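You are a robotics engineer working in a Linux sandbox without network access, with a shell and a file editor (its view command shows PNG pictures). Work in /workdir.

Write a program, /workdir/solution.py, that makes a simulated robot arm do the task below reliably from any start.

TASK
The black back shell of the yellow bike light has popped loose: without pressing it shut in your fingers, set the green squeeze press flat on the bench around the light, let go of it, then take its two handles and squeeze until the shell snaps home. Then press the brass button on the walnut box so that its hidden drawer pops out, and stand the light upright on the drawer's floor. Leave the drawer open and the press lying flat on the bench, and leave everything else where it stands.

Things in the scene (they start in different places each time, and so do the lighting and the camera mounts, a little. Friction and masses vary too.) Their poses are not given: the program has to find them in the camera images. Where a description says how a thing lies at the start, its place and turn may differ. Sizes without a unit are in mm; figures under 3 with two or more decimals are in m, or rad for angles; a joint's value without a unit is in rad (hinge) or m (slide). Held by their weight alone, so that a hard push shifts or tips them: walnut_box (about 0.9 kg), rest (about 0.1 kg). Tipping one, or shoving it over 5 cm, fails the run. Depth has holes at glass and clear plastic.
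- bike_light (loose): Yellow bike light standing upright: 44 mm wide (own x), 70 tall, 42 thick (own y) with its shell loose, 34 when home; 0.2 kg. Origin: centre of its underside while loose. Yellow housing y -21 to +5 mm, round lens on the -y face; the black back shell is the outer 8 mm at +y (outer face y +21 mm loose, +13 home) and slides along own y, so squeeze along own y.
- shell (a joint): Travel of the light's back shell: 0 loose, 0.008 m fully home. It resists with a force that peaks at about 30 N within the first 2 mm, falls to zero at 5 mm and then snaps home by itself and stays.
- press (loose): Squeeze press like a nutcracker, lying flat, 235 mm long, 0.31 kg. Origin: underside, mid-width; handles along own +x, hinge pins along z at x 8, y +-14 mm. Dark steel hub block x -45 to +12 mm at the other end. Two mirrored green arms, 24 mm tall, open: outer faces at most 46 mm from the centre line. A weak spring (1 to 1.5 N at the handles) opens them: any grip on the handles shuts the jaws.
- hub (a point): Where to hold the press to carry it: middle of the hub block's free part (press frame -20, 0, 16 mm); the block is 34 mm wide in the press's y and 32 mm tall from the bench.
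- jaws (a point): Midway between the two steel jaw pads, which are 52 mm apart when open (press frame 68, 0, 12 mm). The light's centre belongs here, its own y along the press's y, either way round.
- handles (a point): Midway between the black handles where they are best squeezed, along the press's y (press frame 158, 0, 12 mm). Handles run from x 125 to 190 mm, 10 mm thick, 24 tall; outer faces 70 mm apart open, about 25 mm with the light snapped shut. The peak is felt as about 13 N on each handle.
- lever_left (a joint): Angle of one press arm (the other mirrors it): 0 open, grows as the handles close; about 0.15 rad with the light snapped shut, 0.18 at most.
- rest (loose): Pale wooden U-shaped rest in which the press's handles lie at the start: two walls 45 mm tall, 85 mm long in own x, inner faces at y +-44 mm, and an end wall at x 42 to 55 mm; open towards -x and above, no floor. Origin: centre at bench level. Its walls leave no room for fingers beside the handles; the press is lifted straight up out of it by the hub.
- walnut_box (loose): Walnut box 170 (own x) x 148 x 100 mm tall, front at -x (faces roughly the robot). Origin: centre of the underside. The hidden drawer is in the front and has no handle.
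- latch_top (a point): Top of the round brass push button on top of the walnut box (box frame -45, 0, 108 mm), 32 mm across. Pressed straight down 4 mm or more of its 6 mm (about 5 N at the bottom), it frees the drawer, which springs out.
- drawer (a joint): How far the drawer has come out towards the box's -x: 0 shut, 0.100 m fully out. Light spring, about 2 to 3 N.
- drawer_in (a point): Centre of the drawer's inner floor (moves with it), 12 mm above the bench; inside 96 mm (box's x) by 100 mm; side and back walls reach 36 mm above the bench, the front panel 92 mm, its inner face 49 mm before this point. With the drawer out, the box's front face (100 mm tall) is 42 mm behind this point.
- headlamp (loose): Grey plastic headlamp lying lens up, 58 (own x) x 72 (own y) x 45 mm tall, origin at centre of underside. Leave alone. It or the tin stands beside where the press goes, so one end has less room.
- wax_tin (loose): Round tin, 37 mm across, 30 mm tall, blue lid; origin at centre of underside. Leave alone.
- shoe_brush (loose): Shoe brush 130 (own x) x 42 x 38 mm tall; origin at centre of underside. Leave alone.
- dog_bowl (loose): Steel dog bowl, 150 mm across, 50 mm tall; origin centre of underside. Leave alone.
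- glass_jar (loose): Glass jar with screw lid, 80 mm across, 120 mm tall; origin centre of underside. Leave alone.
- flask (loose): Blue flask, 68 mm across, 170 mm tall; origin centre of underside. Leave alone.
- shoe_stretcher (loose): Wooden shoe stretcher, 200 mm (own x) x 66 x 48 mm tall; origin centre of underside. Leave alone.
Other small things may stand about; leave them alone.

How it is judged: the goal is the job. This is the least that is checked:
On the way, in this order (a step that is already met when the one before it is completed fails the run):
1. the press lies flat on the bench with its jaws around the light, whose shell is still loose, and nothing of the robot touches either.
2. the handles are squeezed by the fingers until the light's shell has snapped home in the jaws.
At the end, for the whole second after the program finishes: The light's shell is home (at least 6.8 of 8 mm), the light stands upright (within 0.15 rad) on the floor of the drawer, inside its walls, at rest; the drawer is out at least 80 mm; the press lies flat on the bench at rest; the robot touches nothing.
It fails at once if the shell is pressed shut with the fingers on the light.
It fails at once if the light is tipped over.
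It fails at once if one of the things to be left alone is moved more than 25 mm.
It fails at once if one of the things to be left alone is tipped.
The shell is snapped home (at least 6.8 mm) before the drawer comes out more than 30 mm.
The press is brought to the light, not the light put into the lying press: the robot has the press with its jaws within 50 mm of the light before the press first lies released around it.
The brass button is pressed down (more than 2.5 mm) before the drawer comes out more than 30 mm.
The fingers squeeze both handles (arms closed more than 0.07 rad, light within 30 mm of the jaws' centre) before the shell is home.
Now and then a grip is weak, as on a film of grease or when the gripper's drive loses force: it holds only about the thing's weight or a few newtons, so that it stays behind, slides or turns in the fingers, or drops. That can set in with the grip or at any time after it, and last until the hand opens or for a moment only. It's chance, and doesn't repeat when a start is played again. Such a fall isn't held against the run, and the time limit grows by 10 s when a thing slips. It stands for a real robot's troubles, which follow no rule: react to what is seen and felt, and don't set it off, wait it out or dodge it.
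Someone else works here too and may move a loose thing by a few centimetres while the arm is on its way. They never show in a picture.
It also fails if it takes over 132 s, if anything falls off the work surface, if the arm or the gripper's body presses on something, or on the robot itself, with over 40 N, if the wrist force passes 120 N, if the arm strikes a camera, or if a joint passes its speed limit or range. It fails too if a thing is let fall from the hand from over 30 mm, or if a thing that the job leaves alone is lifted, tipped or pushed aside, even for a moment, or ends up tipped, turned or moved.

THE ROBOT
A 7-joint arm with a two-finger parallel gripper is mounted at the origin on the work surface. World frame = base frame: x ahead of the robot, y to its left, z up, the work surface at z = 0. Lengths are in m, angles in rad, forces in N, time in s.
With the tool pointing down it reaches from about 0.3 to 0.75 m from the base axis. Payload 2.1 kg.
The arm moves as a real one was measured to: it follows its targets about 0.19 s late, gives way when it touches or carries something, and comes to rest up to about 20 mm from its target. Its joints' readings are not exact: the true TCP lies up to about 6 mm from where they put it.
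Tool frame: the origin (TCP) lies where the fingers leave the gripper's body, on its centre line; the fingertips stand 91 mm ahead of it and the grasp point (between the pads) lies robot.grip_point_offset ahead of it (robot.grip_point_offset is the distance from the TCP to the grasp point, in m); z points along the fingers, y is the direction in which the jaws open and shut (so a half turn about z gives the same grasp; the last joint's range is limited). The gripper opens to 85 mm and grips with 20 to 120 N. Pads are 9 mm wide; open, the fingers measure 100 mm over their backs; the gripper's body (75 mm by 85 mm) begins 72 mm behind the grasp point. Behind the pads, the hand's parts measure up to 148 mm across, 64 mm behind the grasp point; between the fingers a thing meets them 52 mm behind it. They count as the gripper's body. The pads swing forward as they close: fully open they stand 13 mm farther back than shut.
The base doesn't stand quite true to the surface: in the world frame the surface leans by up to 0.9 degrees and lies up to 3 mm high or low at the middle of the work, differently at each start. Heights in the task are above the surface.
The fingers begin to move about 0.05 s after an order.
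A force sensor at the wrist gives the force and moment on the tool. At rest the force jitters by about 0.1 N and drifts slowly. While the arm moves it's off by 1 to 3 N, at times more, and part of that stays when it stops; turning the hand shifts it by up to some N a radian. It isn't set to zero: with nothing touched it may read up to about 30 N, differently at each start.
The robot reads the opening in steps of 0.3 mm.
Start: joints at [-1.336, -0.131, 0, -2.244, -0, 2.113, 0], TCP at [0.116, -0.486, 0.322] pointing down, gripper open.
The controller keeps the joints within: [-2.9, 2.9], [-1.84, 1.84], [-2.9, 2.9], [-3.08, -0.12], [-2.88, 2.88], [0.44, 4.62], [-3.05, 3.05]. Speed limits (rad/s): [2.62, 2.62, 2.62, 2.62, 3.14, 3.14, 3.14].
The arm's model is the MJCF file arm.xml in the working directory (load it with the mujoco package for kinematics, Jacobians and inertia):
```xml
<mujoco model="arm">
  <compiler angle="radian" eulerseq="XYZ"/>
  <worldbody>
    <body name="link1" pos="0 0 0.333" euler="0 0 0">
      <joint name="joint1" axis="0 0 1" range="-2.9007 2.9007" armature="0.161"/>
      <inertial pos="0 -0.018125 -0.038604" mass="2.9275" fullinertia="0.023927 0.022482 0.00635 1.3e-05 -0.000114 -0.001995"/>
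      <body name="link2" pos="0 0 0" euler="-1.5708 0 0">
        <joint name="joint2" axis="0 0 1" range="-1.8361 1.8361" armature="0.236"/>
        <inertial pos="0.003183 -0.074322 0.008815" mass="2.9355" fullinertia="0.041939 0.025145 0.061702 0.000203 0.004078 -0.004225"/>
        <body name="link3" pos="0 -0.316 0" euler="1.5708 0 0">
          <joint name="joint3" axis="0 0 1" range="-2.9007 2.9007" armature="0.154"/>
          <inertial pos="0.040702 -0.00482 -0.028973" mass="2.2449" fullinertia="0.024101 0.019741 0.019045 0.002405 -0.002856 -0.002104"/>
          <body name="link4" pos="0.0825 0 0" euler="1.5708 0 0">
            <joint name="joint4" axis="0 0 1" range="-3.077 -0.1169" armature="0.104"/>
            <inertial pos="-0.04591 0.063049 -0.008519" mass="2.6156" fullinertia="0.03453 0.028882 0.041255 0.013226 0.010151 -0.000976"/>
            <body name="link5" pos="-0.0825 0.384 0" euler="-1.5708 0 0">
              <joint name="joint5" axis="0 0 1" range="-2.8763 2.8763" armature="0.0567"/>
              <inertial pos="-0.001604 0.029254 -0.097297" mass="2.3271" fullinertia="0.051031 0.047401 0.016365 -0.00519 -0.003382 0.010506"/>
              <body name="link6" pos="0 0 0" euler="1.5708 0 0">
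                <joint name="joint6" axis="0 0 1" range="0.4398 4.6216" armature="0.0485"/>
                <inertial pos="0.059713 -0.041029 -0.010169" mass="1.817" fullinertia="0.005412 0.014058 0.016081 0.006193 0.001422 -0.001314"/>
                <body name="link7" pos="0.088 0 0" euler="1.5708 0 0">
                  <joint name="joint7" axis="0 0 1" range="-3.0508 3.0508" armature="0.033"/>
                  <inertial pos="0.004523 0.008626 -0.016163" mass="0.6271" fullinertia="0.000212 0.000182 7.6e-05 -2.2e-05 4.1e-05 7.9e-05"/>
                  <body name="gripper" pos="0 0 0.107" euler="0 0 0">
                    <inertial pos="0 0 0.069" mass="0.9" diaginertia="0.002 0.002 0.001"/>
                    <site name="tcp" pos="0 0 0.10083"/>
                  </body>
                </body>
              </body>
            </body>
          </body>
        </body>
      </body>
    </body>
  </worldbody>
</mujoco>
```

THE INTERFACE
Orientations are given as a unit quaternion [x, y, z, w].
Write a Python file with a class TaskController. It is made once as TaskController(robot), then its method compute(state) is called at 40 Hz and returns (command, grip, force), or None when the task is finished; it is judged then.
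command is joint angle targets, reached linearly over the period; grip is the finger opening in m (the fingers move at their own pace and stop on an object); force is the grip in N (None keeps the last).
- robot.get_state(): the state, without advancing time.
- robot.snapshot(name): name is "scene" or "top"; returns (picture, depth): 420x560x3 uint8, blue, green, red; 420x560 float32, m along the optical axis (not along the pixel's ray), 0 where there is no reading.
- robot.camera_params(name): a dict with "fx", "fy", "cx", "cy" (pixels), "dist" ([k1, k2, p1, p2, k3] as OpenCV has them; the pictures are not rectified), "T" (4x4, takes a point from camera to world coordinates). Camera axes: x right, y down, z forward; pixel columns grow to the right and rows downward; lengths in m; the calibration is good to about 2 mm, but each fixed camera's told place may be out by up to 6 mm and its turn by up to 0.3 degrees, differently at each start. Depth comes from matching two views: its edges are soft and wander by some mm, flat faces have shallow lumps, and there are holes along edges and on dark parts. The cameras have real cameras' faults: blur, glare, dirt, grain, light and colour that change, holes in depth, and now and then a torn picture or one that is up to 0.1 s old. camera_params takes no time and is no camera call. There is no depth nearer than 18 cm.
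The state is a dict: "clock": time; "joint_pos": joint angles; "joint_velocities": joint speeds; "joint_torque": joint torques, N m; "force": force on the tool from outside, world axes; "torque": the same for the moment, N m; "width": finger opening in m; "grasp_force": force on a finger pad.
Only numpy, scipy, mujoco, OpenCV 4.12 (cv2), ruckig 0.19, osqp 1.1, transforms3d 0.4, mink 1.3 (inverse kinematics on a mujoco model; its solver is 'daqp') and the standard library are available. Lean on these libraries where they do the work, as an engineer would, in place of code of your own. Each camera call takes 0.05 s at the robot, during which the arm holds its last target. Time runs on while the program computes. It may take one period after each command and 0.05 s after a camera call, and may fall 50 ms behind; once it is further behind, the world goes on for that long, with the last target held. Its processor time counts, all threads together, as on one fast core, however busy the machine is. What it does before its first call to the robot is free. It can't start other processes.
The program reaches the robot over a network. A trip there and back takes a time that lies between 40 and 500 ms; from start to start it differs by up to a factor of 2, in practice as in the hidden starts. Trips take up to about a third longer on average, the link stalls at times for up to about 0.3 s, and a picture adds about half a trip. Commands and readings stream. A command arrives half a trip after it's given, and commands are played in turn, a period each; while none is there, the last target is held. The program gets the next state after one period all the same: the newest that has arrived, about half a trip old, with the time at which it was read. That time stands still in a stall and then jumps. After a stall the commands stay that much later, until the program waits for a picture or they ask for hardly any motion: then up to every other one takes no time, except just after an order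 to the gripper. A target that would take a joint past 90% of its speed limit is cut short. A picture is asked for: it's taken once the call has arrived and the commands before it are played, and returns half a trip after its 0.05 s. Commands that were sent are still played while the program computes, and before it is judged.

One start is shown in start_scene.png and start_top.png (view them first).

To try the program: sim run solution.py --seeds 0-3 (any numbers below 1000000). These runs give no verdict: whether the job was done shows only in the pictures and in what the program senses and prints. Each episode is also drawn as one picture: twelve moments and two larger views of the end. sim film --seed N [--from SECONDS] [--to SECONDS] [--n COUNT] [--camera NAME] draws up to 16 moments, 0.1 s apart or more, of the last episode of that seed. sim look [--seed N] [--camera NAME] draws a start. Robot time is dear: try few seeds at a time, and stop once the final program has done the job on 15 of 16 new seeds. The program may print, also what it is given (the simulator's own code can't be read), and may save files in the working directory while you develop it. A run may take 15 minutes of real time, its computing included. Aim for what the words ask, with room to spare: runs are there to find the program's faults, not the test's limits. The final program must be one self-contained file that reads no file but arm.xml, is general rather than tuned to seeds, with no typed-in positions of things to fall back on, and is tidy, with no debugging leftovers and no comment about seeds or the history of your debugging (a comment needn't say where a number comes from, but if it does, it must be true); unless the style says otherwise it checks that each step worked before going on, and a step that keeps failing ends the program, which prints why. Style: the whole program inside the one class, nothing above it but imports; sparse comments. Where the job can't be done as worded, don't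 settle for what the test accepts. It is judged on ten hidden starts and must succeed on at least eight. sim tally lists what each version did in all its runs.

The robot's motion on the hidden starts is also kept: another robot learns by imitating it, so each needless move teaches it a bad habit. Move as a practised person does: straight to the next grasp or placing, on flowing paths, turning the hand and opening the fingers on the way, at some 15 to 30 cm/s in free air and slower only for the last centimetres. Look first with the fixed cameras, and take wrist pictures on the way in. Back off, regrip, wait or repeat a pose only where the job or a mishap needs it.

View /workdir/start_scene.png

View /workdir/start_top.png

```bash
cd /workdir; ls -la; sim --help; sim run --help; sim look --help; sim film --help; nproc; python -V; pip list 2>/dev/null
```

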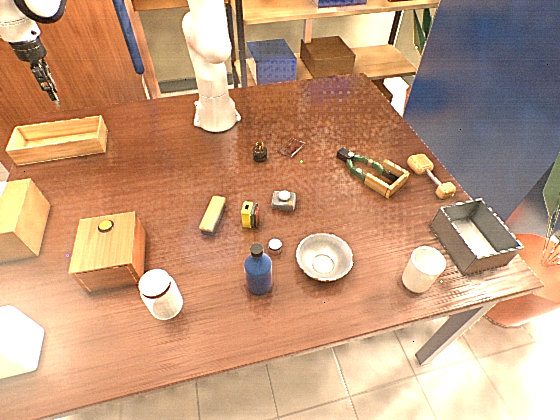

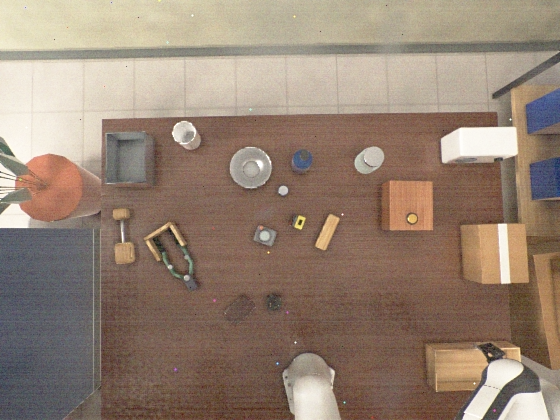

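```text
total 848
drwxr-xr-x  3 agent agent   4096 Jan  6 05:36 .
drwxr-xr-x 23 root  root    4096 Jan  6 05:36 ..
-rw-r--r--  1 agent agent   2519 Jan  1  1970 arm.xml
drwxr-xr-x  2 agent agent   4096 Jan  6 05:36 pics
-rw-r--r--  1 agent agent 429105 Jan  1  1970 start_scene.png
-rw-r--r--  1 agent agent 421611 Jan  1  1970 start_top.png
usage: sim [-h] {run,look,film,tally} ...

positional arguments:
  {run,look,film,tally}

options:
  -h, --help            show this help message and exit
usage: sim run [-h] [--seeds SEEDS] [--film] program

positional arguments:
  program

options:
  -h, --help     show this help message and exit
  --seeds SEEDS
  --film
usage: sim look [-h] [--seed SEED] [--camera CAMERA]

options:
  -h, --help       show this help message and exit
  --seed SEED
  --camera CAMERA
usage: sim film [-h] [--seed SEED] [--from START] [--to STOP] [--n N]
                [--camera CAMERA]

options:
  -h, --help       show this help message and exit
  --seed SEED
  --from START
  --to STOP
  --n N
  --camera CAMERA
4
Python 3.13.15
```

```bash
cd /workdir; ls pics; mkdir -p dev data; cat > dev/grab.py <<'E'
import numpy as np, pickle, time, os
class TaskController:
    def __init__(s, robot):
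        s.r=robot
        d={'gpo':robot.grip_point_offset,'st':robot.get_state()}
        print([a for a in dir(robot) if not a.startswith('_')])
        for n in ('scene','top'):
            d[n+'_p']=robot.camera_params(n); d[n]=[]
        for i in range(4):
            for n in ('scene','top'):
                d[n].append(robot.snapshot(n))
                print(robot.get_state()['clock'],end=' ')
        k=len(os.listdir('/workdir/data'))
        pickle.dump(d,open('/workdir/data/g%d.pkl'%time.time_ns(),'wb'))
        print(d['gpo'],d['st'],d['scene_p'],d['top_p'])
    def compute(s,st): return None
E
time sim run dev/grab.py --seeds 0-1; ls data pics
```

```text
seed 0: ran (4.71 s)
  peaks (forces smoothed over 0.04 s; joint_speed as a share of its limit): {'wrist_N': 0.05, 'joint_speed': 0.0}
  printed:
    ['MotionError', 'camera_params', 'get_state', 'grip_point_offset', 'snapshot']
    0.3 0.725 1.15 1.575 2.0083 2.4333 2.8583 3.2833 0.0719 {'clock': 0.0, 'joint_pos': array([-1.33600321e+00, -1.27081019e-01,  6.07959709e-06, -2.24304838e+00,
           -2.79081504e-07,  2.11272543e+00,  5.91994606e-06]), 'joint_velocities': array([-0.00082513, -0.00063142, -0.00067512, -0.0002394 ,  0.00038811,
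            0.00139014,  0.0005054 ]), 'joint_torque': array([ -0.04632011, -26.717078  ,  -0.1538611 ,  23.4554367 ,
             0.68841136,   2.48183964,  -0.0814643 ]), 'force': array([ 2.68197795,  5.05322736, -8.4576786 ]), 'torque': array([ 0.16883732, -0.00789554,  0.04711307]), 'grasp_force': 0.0, 'width': 0.085362} {'fx': 341.34625, 'fy': 340.92625, 'cx': 278.51125, 'cy': 211.2325, 'dist': array([-5.351e-02,  6.217e-02,  3.000e-05,  8.800e-04, -2.040e-02]), 'T': array([[ 0.2438033 ,  0.74336233, -0.6228743 ,  1.19181545],
           [ 0.96974206, -0.17847293,  0.16657657, -0.0536414 ],
           [ 0.01266055, -0.64463932, -0.76438201,  0.83415746],
           [ 0.        ,  0.        ,  0.        ,  1.        ]])} {'fx': 344.3475, 'fy': 343.9275, 'cx': 276.805, 'cy': 211.69625, 'dist': array([-0.05248,  0.06424,  0.00052,  0.00041, -0.0226 ]), 'T': array([[-0.00735595, -0.9977578 ,  0.06652262,  0.52027048],
           [-0.99995397,  0.00774934,  0.00565758,  0.08784243],
           [-0.0061604 , -0.06647794, -0.99776888,  1.23033035],
           [ 0.        ,  0.        ,  0.        ,  1.        ]])}
seed 1: ran (5.43 s)
  peaks (forces smoothed over 0.04 s; joint_speed as a share of its limit): {'wrist_N': 0.04, 'joint_speed': 0.0}
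  printed:
    ['MotionError', 'camera_params', 'get_state', 'grip_point_offset', 'snapshot']
    0.3667 0.8833 1.4 1.9167 2.4167 2.9417 3.4583 3.9667 0.0719 {'clock': 0.0, 'joint_pos': array([-1.33599958e+00, -1.27090608e-01,  7.10206931e-07, -2.24305491e+00,
            9.12176856e-07,  2.11273176e+00, -1.69634666e-06]), 'joint_velocities': array([-0.00072436,  0.00012567,  0.00088722,  0.00088273,  0.00060554,
            0.00056906, -0.00027663]), 'joint_torque': array([  0.32685921, -26.8727198 ,   0.26579813,  23.40999702,
             0.69717242,   2.46973419,  -0.08160078]), 'force': array([ 0.72445785, -4.88978164, -2.18288003]), 'torque': array([ 0.01297598, -0.01304165,  0.01837592]), 'grasp_force': 0.0, 'width': 0.085362} {'fx': 341.34625, 'fy': 340.92625, 'cx': 278.51125, 'cy': 211.2325, 'dist': array([-5.351e-02,  6.217e-02,  3.000e-05,  8.800e-04, -2.040e-02]), 'T': array([[ 0.28556296,  0.7087119 , -0.64512111,  1.20420205],
           [ 0.95835527, -0.20906952,  0.19453822, -0.06743606],
           [ 0.00299639, -0.67380812, -0.73890029,  0.78699205],
           [ 0.        ,  0.        ,  0.        ,  1.        ]])} {'fx': 344.3475, 'fy': 343.9275, 'cx': 276.805, 'cy': 211.69625, 'dist': array([-0.05248,  0.06424,  0.00052,  0.00041, -0.0226 ]), 'T': array([[-2.01673700e-02, -9.97726381e-01,  6.43066578e-02,
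             5.17968247e-01],
           [-9.99795950e-01,  2.01999263e-02, -1.43926715e-04,
             1.09714777e-01],
           [-1.15539027e-03, -6.42964387e-02, -9.97930174e-01,
             1.24964890e+00],
           [ 0.00000000e+00,  0.00000000e+00,  0.00000000e+00,
             1.00000000e+00]])}
2 run
data:
g1799213791960622938.pkl
g1799213793123488840.pkl

pics:

real	0m11.286s
user	0m0.030s
sys	0m0.000s
```

```bash
cd /workdir; sed -i '/dir(robot)/d; /print(d\[/d; s/range(4)/range(3)/' dev/grab.py; sim run dev/grab.py --seeds 2-13 | grep -v peaks | grep -v printed; cd data; i=0; for f in $(ls g*.pkl); do mv $f s$i.pkl; i=$((i+1)); done; ls; cd ..; ls . pics; cat > dev/v.py <<'E'
import pickle,cv2,numpy as np,sys
for cam in ('top','scene'):
    ims=[pickle.load(open(f'data/s{i}.pkl','rb'))[cam][0][0] for i in range(12)]
    cv2.imwrite(f'pics/all_{cam}.png',np.vstack([np.hstack(ims[r*3:r*3+3]) for r in range(4)]))
E
python dev/v.py
```

View /workdir/pics/all_top.png

View /workdir/pics/all_scene.png

```text
seed 2: ran (3.82 s)
    0.2917 0.725 1.1417 1.55 1.975 2.3917 
seed 3: ran (3.6 s)
    0.275 0.65 1.0417 1.425 1.8 2.1917 
seed 4: ran (4.63 s)
    0.3833 0.9417 1.4917 2.05 2.6083 3.1667 
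seed 5: ran (3.57 s)
    0.2667 0.6417 1.025 1.4 1.775 2.1583 
seed 6: ran (3.47 s)
    0.2667 0.625 0.9833 1.3417 1.7083 2.0667 
seed 7: ran (3.62 s)
    0.275 0.6667 1.05 1.4333 1.825 2.2083 
seed 8: ran (4.19 s)
    0.3417 0.8333 1.3083 1.7917 2.275 2.75 
seed 9: ran (3.45 s)
    0.2583 0.6167 0.975 1.3333 1.6917 2.05 
seed 10: ran (4.34 s)
    0.35 0.8667 1.3667 1.875 2.375 2.8833 
seed 11: ran (4.73 s)
    0.4 0.9667 1.5333 2.1167 2.6917 3.2583 
seed 12: ran (4.73 s)
    0.4 0.9667 1.5333 2.1167 2.6833 3.2583 
seed 13: ran (3.64 s)
    0.2833 0.675 1.0667 1.4583 1.8417 2.225 
12 run
s0.pkl
s1.pkl
s10.pkl
s11.pkl
s12.pkl
s13.pkl
s2.pkl
s3.pkl
s4.pkl
s5.pkl
s6.pkl
s7.pkl
s8.pkl
s9.pkl
.:
arm.xml
data
dev
pics
start_scene.png
start_top.png

pics:
```

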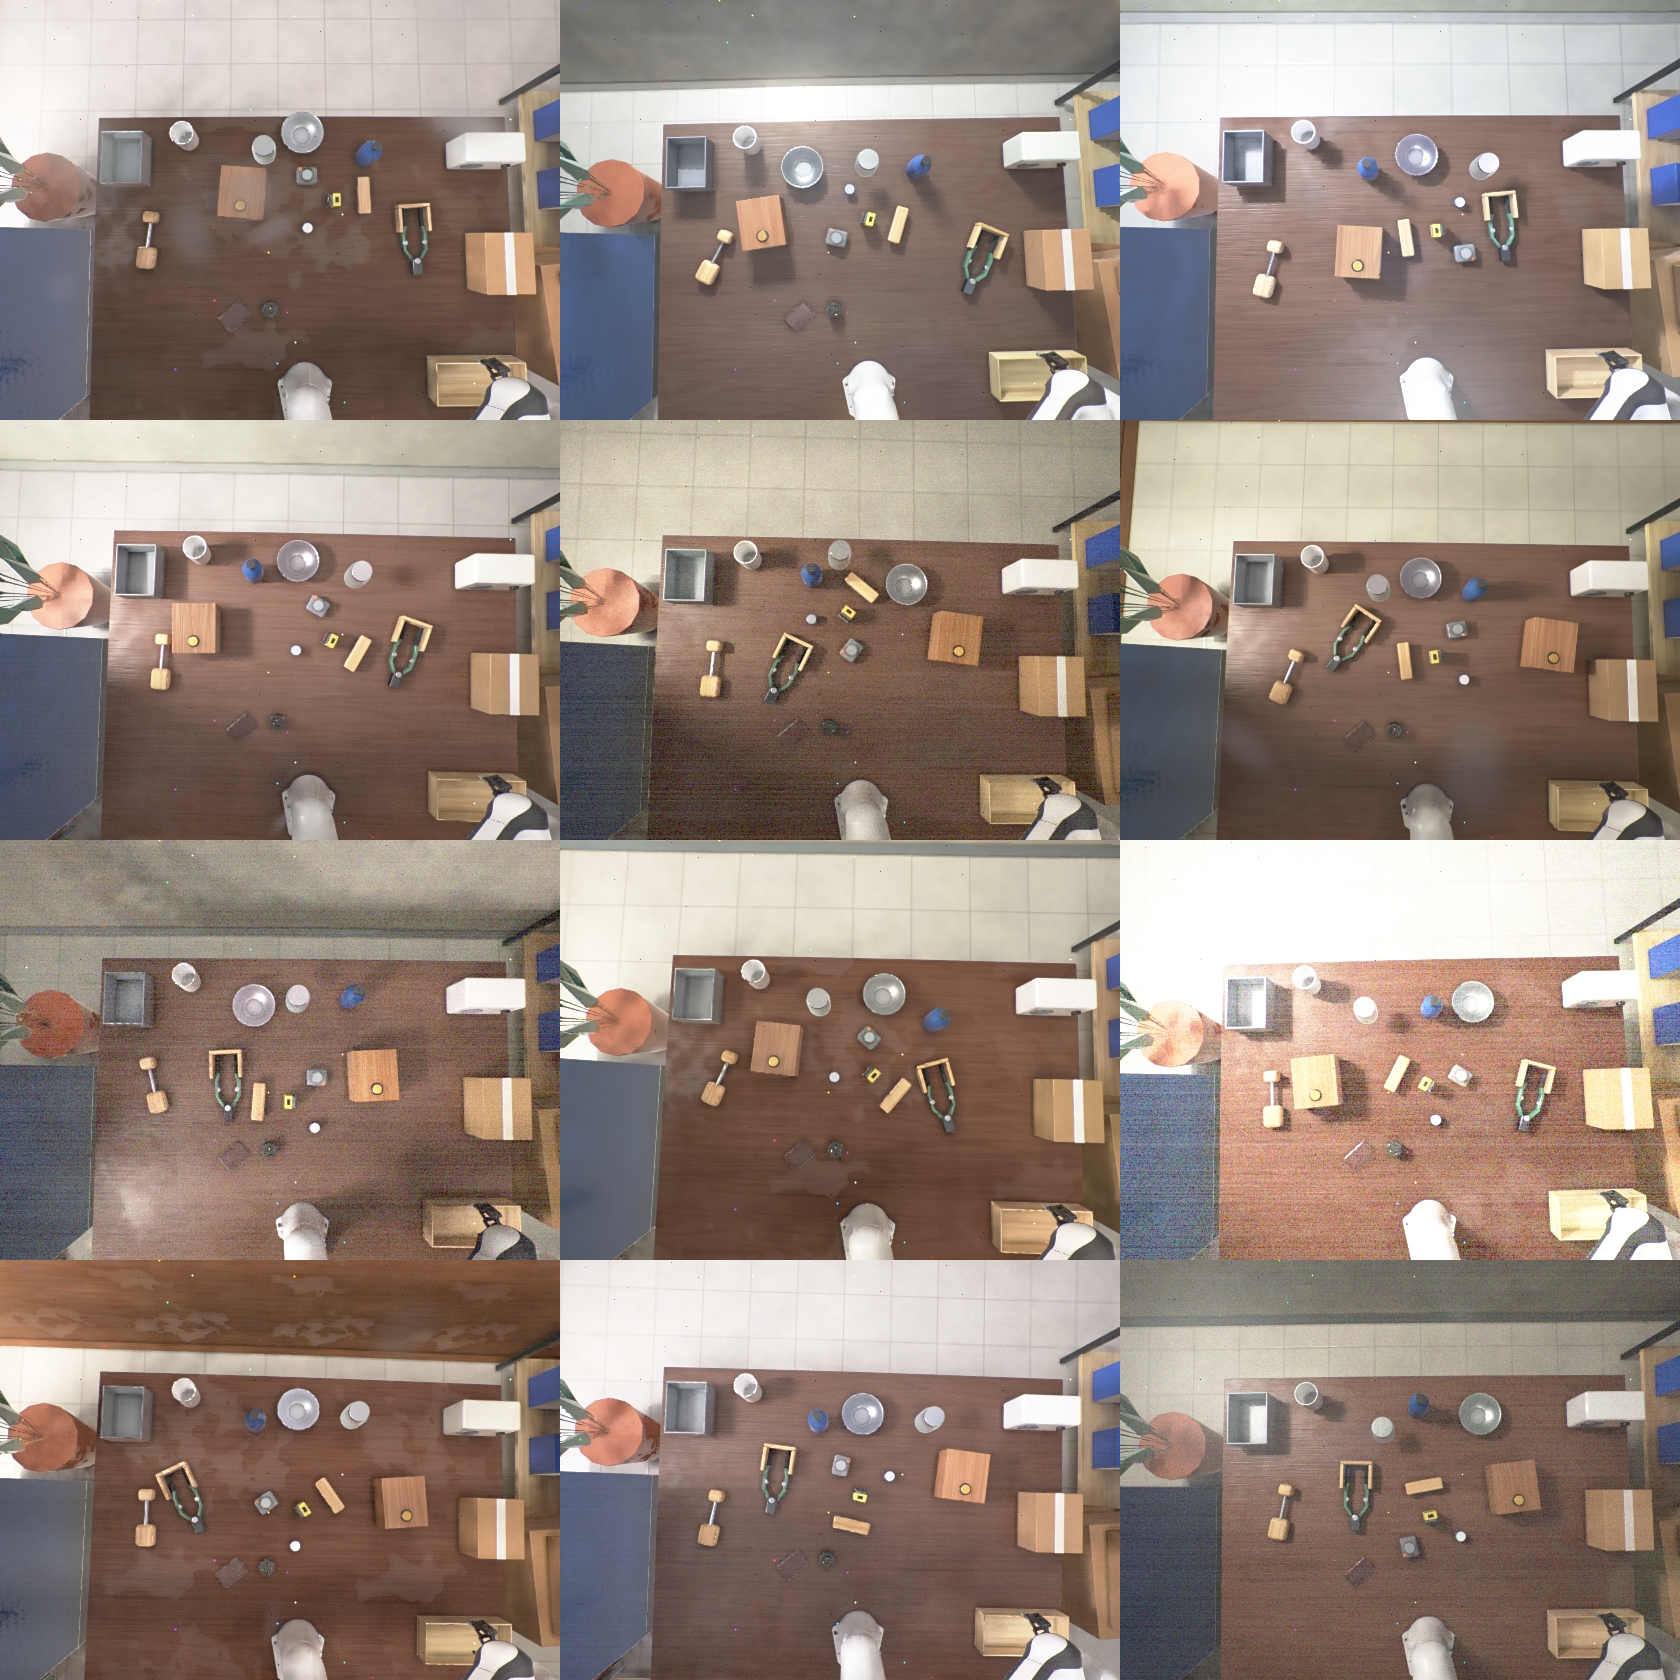

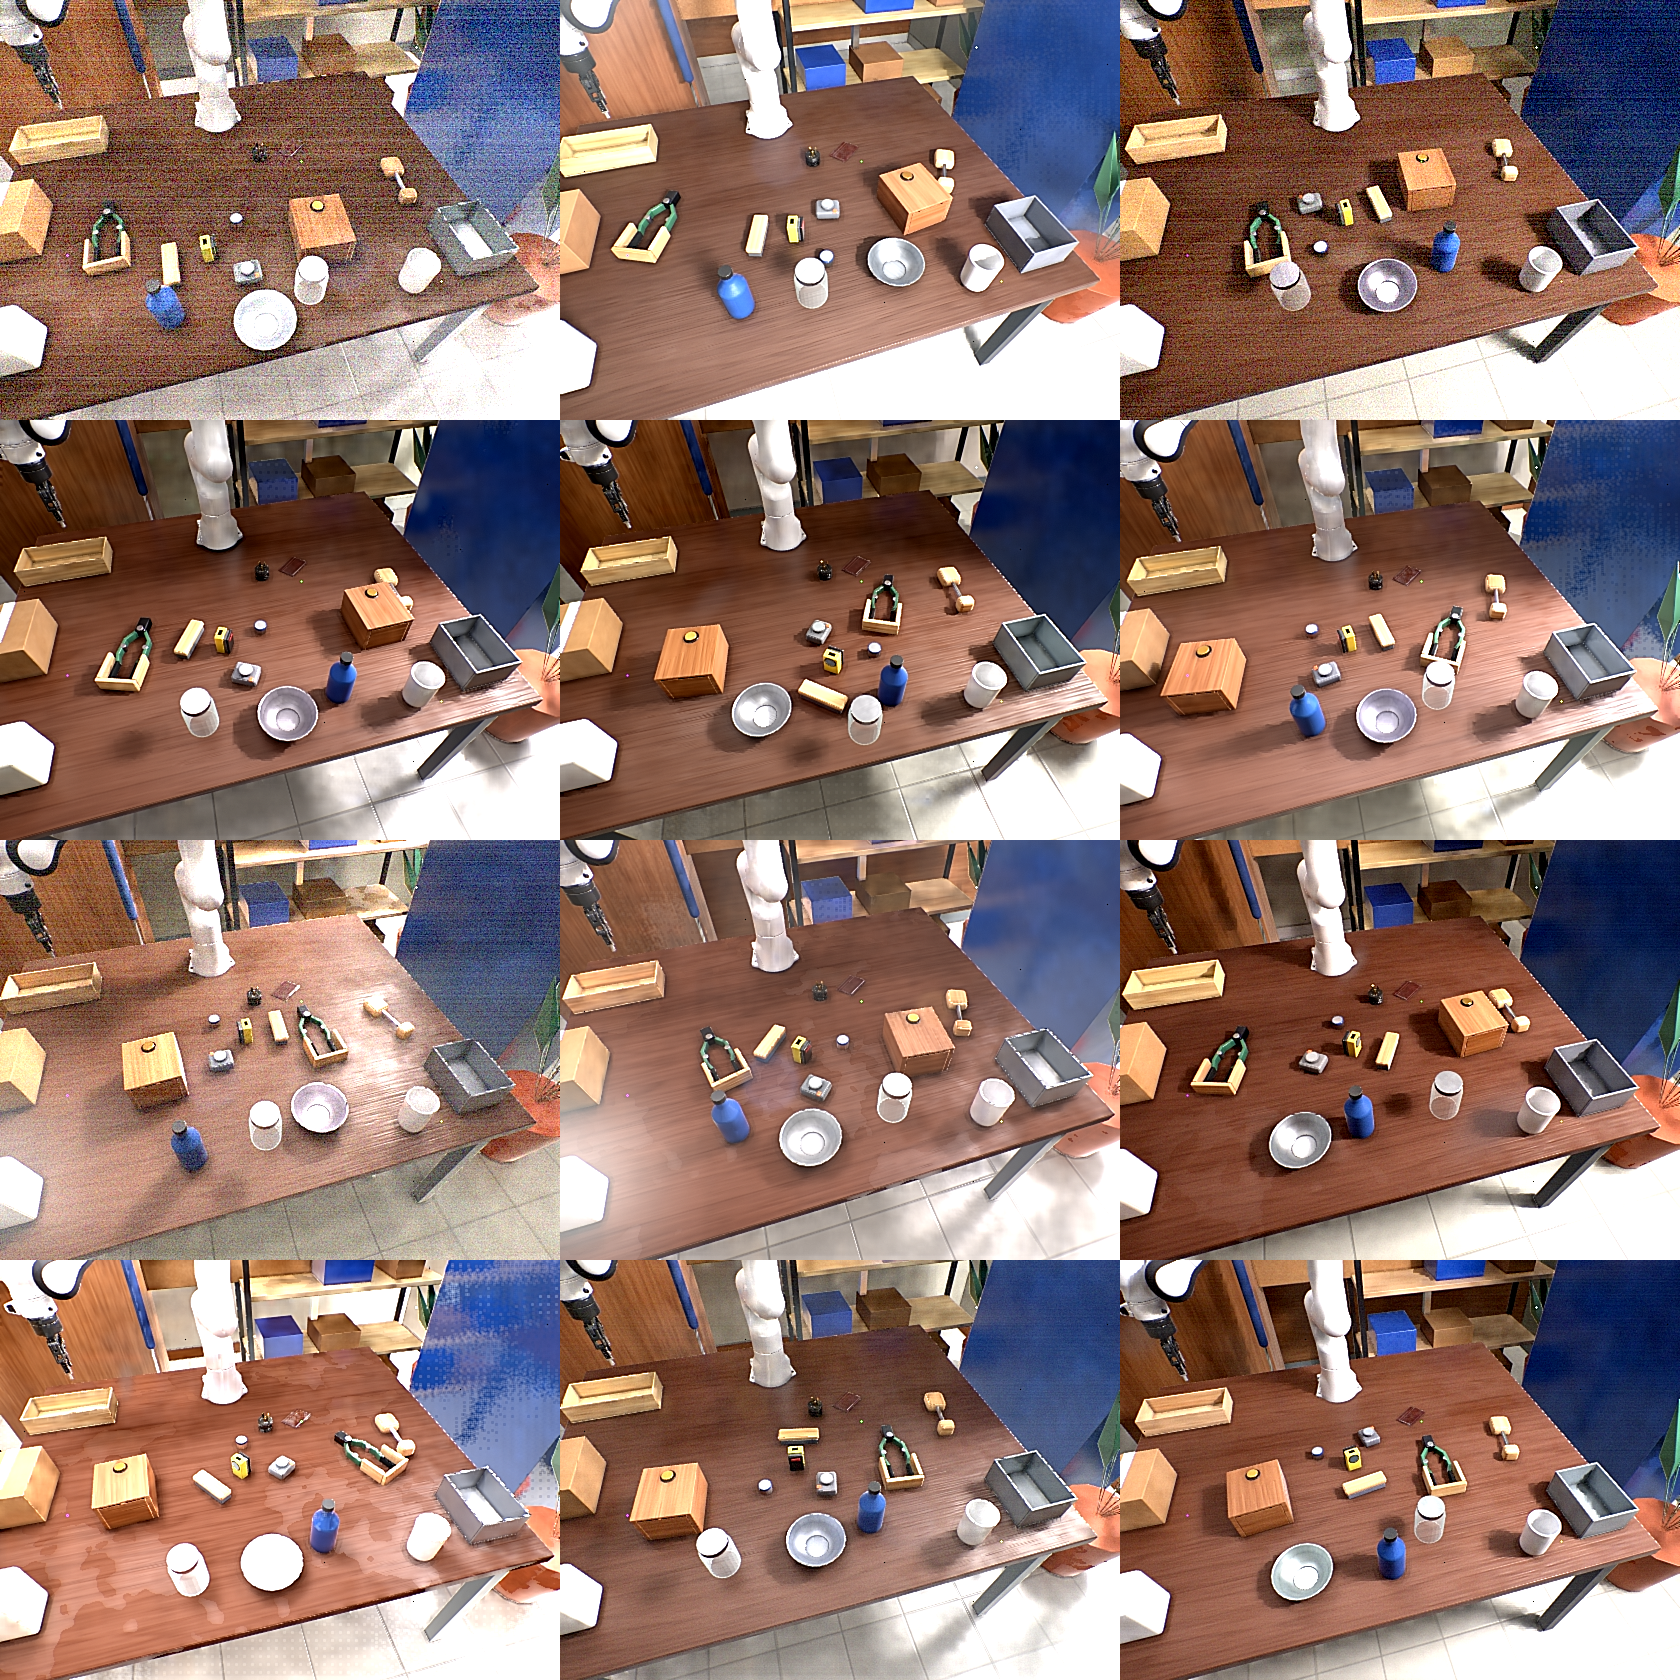

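```bash
cd /workdir; cat > dev/common.py <<'E'
import pickle,cv2,numpy as np
def load(i): return pickle.load(open(f'/workdir/data/s{i}.pkl','rb'))
def K(p): return np.array([[p['fx'],0,p['cx']],[0,p['fy'],p['cy']],[0,0,1.]])
def rays(p):
    u,v=np.meshgrid(np.arange(560.),np.arange(420.))
    r=cv2.undistortPoints(np.stack([u,v],-1).reshape(-1,1,2),K(p),p['dist']).reshape(420,560,2)
    return np.dstack([r,np.ones((420,560))])
def cloud(p,d):
    return (rays(p)*d[...,None])@p['T'][:3,:3].T+p['T'][:3,3]
def proj(p,X):
    c=(np.asarray(X,float).reshape(-1,3)-p['T'][:3,3])@p['T'][:3,:3]
    return cv2.projectPoints(c,np.zeros(3),np.zeros(3),K(p),p['dist'])[0].reshape(-1,2)
E
cat > dev/v2.py <<'E'
from common import *
import sys
out=[]
for i in map(int,sys.argv[1:]):
    d=load(i)
    for cam,(x0,x1,y0,y1) in (('top',(160,460,140,300)),('scene',(80,380,160,320))):
        im,dp=d[cam][0]
        P=cloud(d[cam+'_p'],dp)
        h=cv2.applyColorMap(np.clip((P[...,2]+.02)/.13*255,0,255).astype(np.uint8),cv2.COLORMAP_TURBO); h[dp==0]=0
        out.append(np.hstack([cv2.resize(a[y0:y1,x0:x1],None,fx=3,fy=3,interpolation=cv2.INTER_NEAREST) for a in (im,h)]))
cv2.imwrite('pics/z.png',np.vstack(out))
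E
python dev/v2.py 3 8
```

View /workdir/pics/z.png

```bash
cd /workdir; sim look --seed 3 --camera foo; sim look --seed 3; ls -la pics .
```

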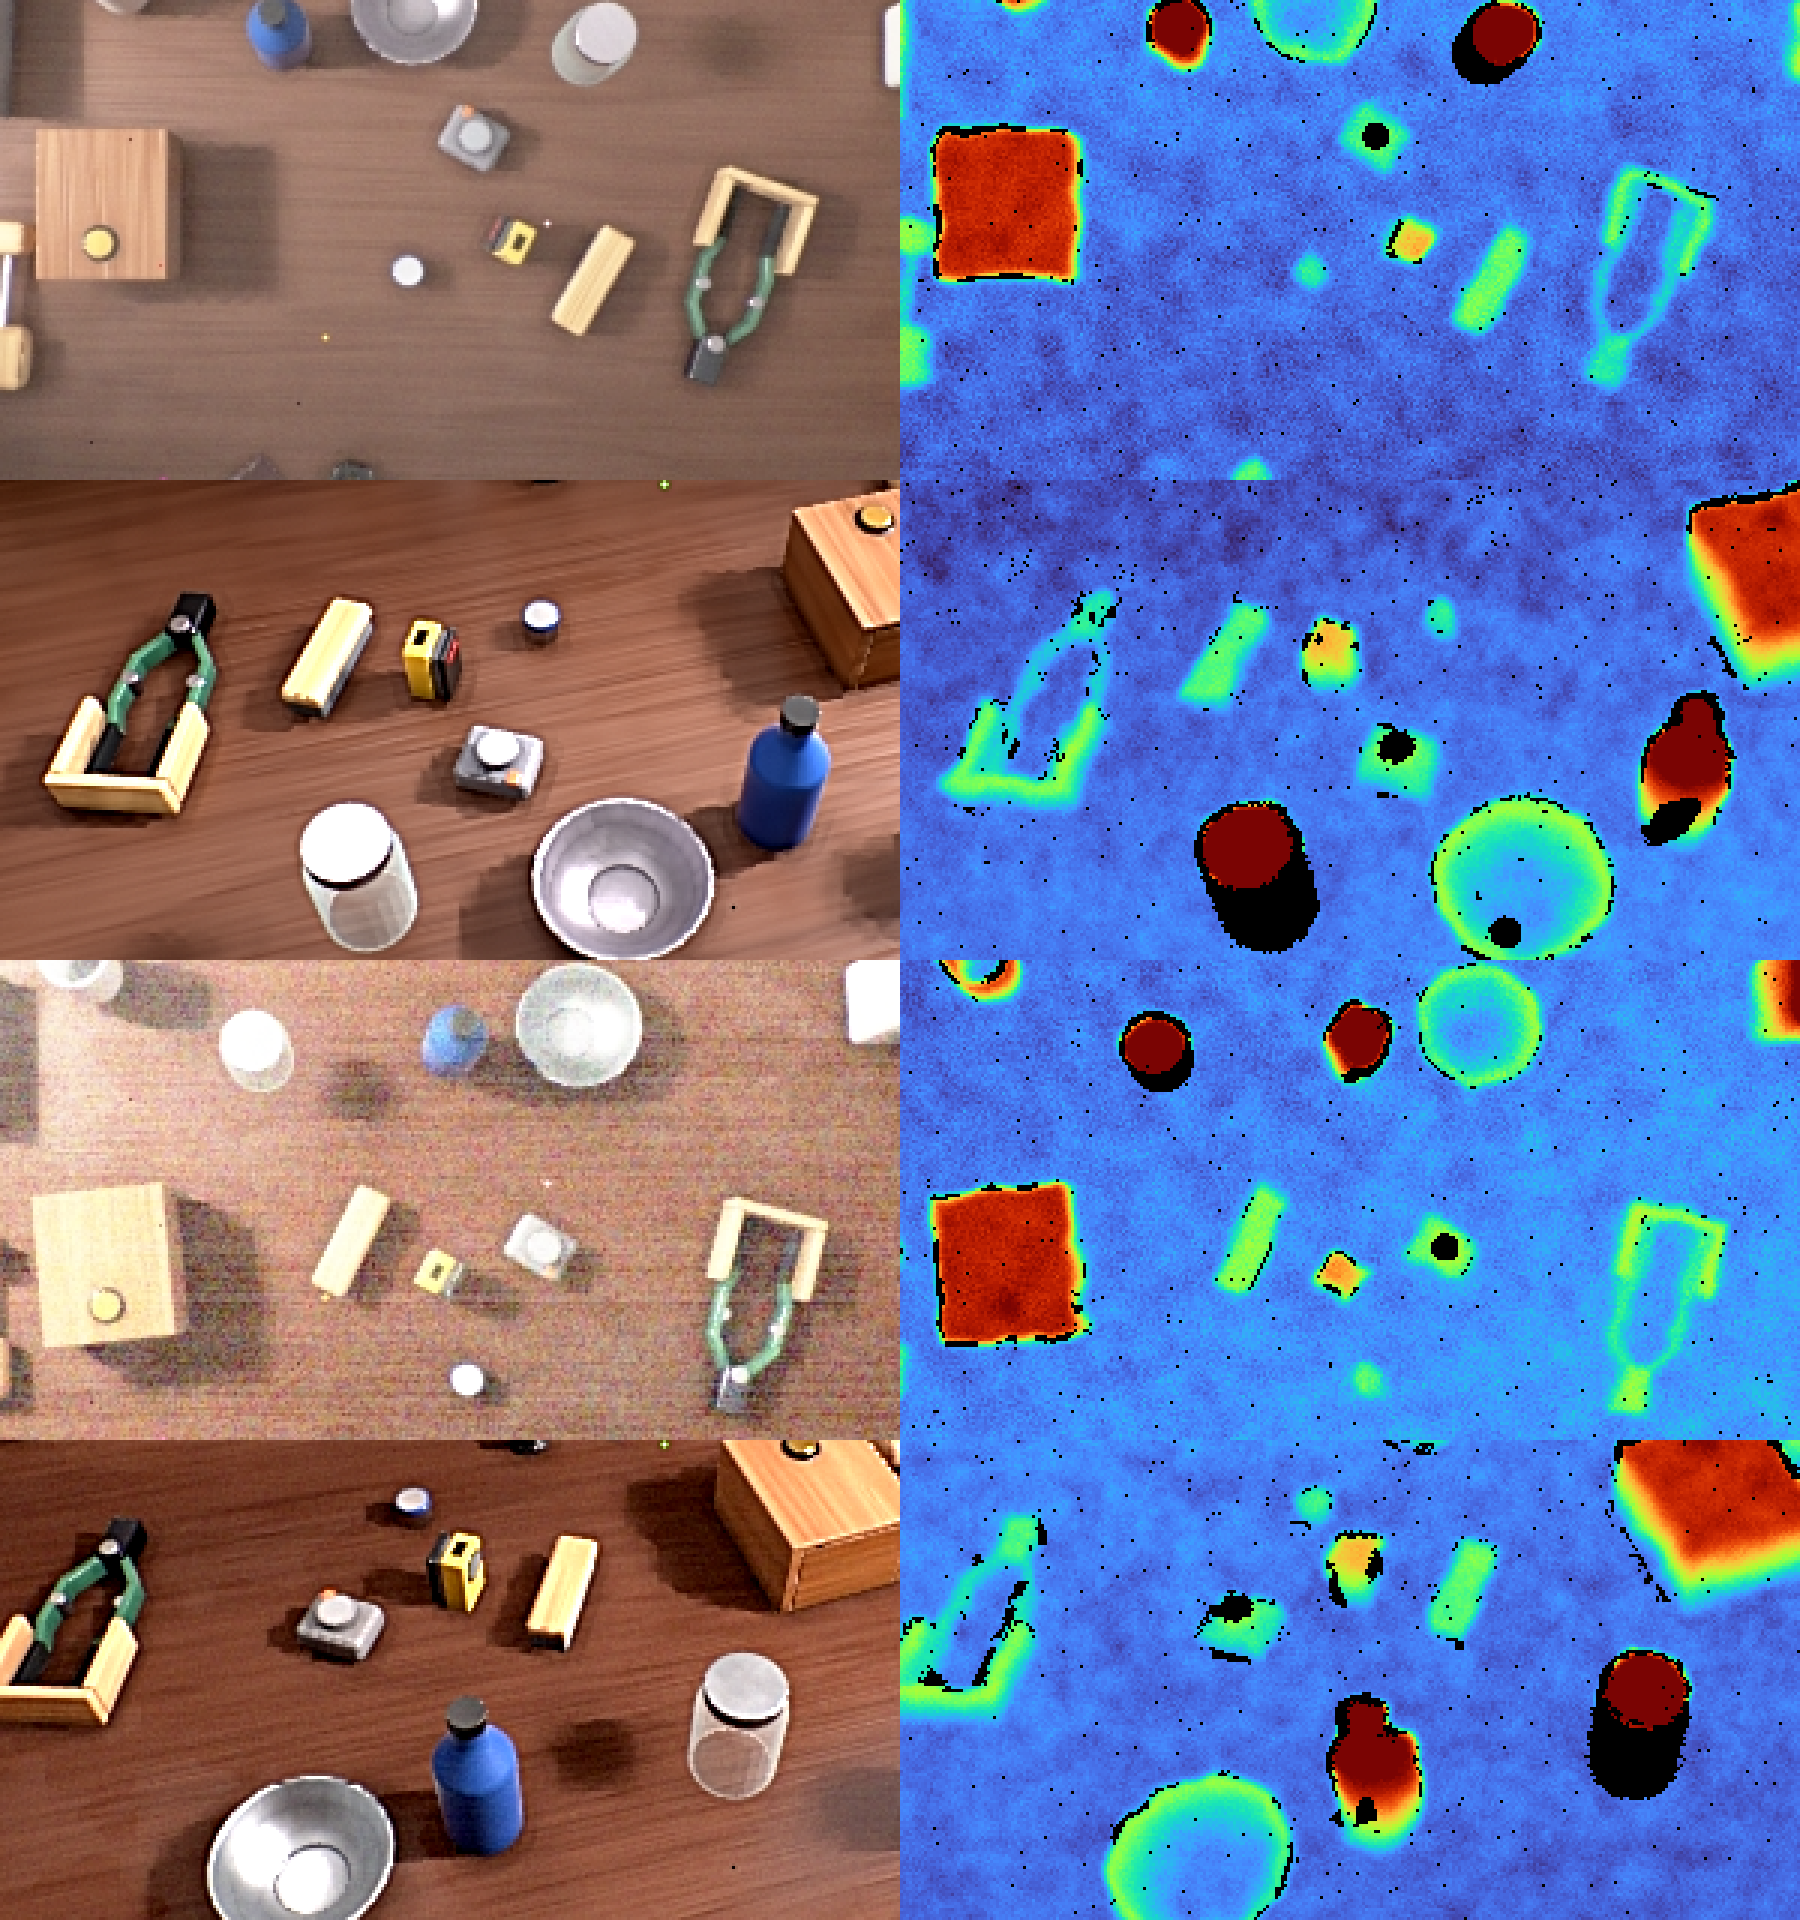

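```text
picture: /workdir/pics/look_2.png
.:
total 856
drwxr-xr-x  5 agent agent   4096 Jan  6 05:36 .
drwxr-xr-x 23 root  root    4096 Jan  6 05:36 ..
-rw-r--r--  1 agent agent   2519 Jan  1  1970 arm.xml
drwxr-xr-x  2 agent agent   4096 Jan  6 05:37 data
drwxr-xr-x  2 agent agent   4096 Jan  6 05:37 dev
drwxr-xr-x  2 agent agent   4096 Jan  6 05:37 pics
-rw-r--r--  1 agent agent 429105 Jan  1  1970 start_scene.png
-rw-r--r--  1 agent agent 421611 Jan  1  1970 start_top.png

pics:
total 12996
drwxr-xr-x 2 agent agent    4096 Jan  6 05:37 .
drwxr-xr-x 5 agent agent    4096 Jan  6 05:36 ..
-rw-r--r-- 1 agent agent 5246164 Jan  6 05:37 all_scene.png
-rw-r--r-- 1 agent agent 4454994 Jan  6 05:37 all_top.png
-rw-r--r-- 1 agent agent  333378 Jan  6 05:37 look_2.png
-rw-r--r-- 1 agent agent 3259632 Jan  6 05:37 z.png
refused: cameras: scene, top
```

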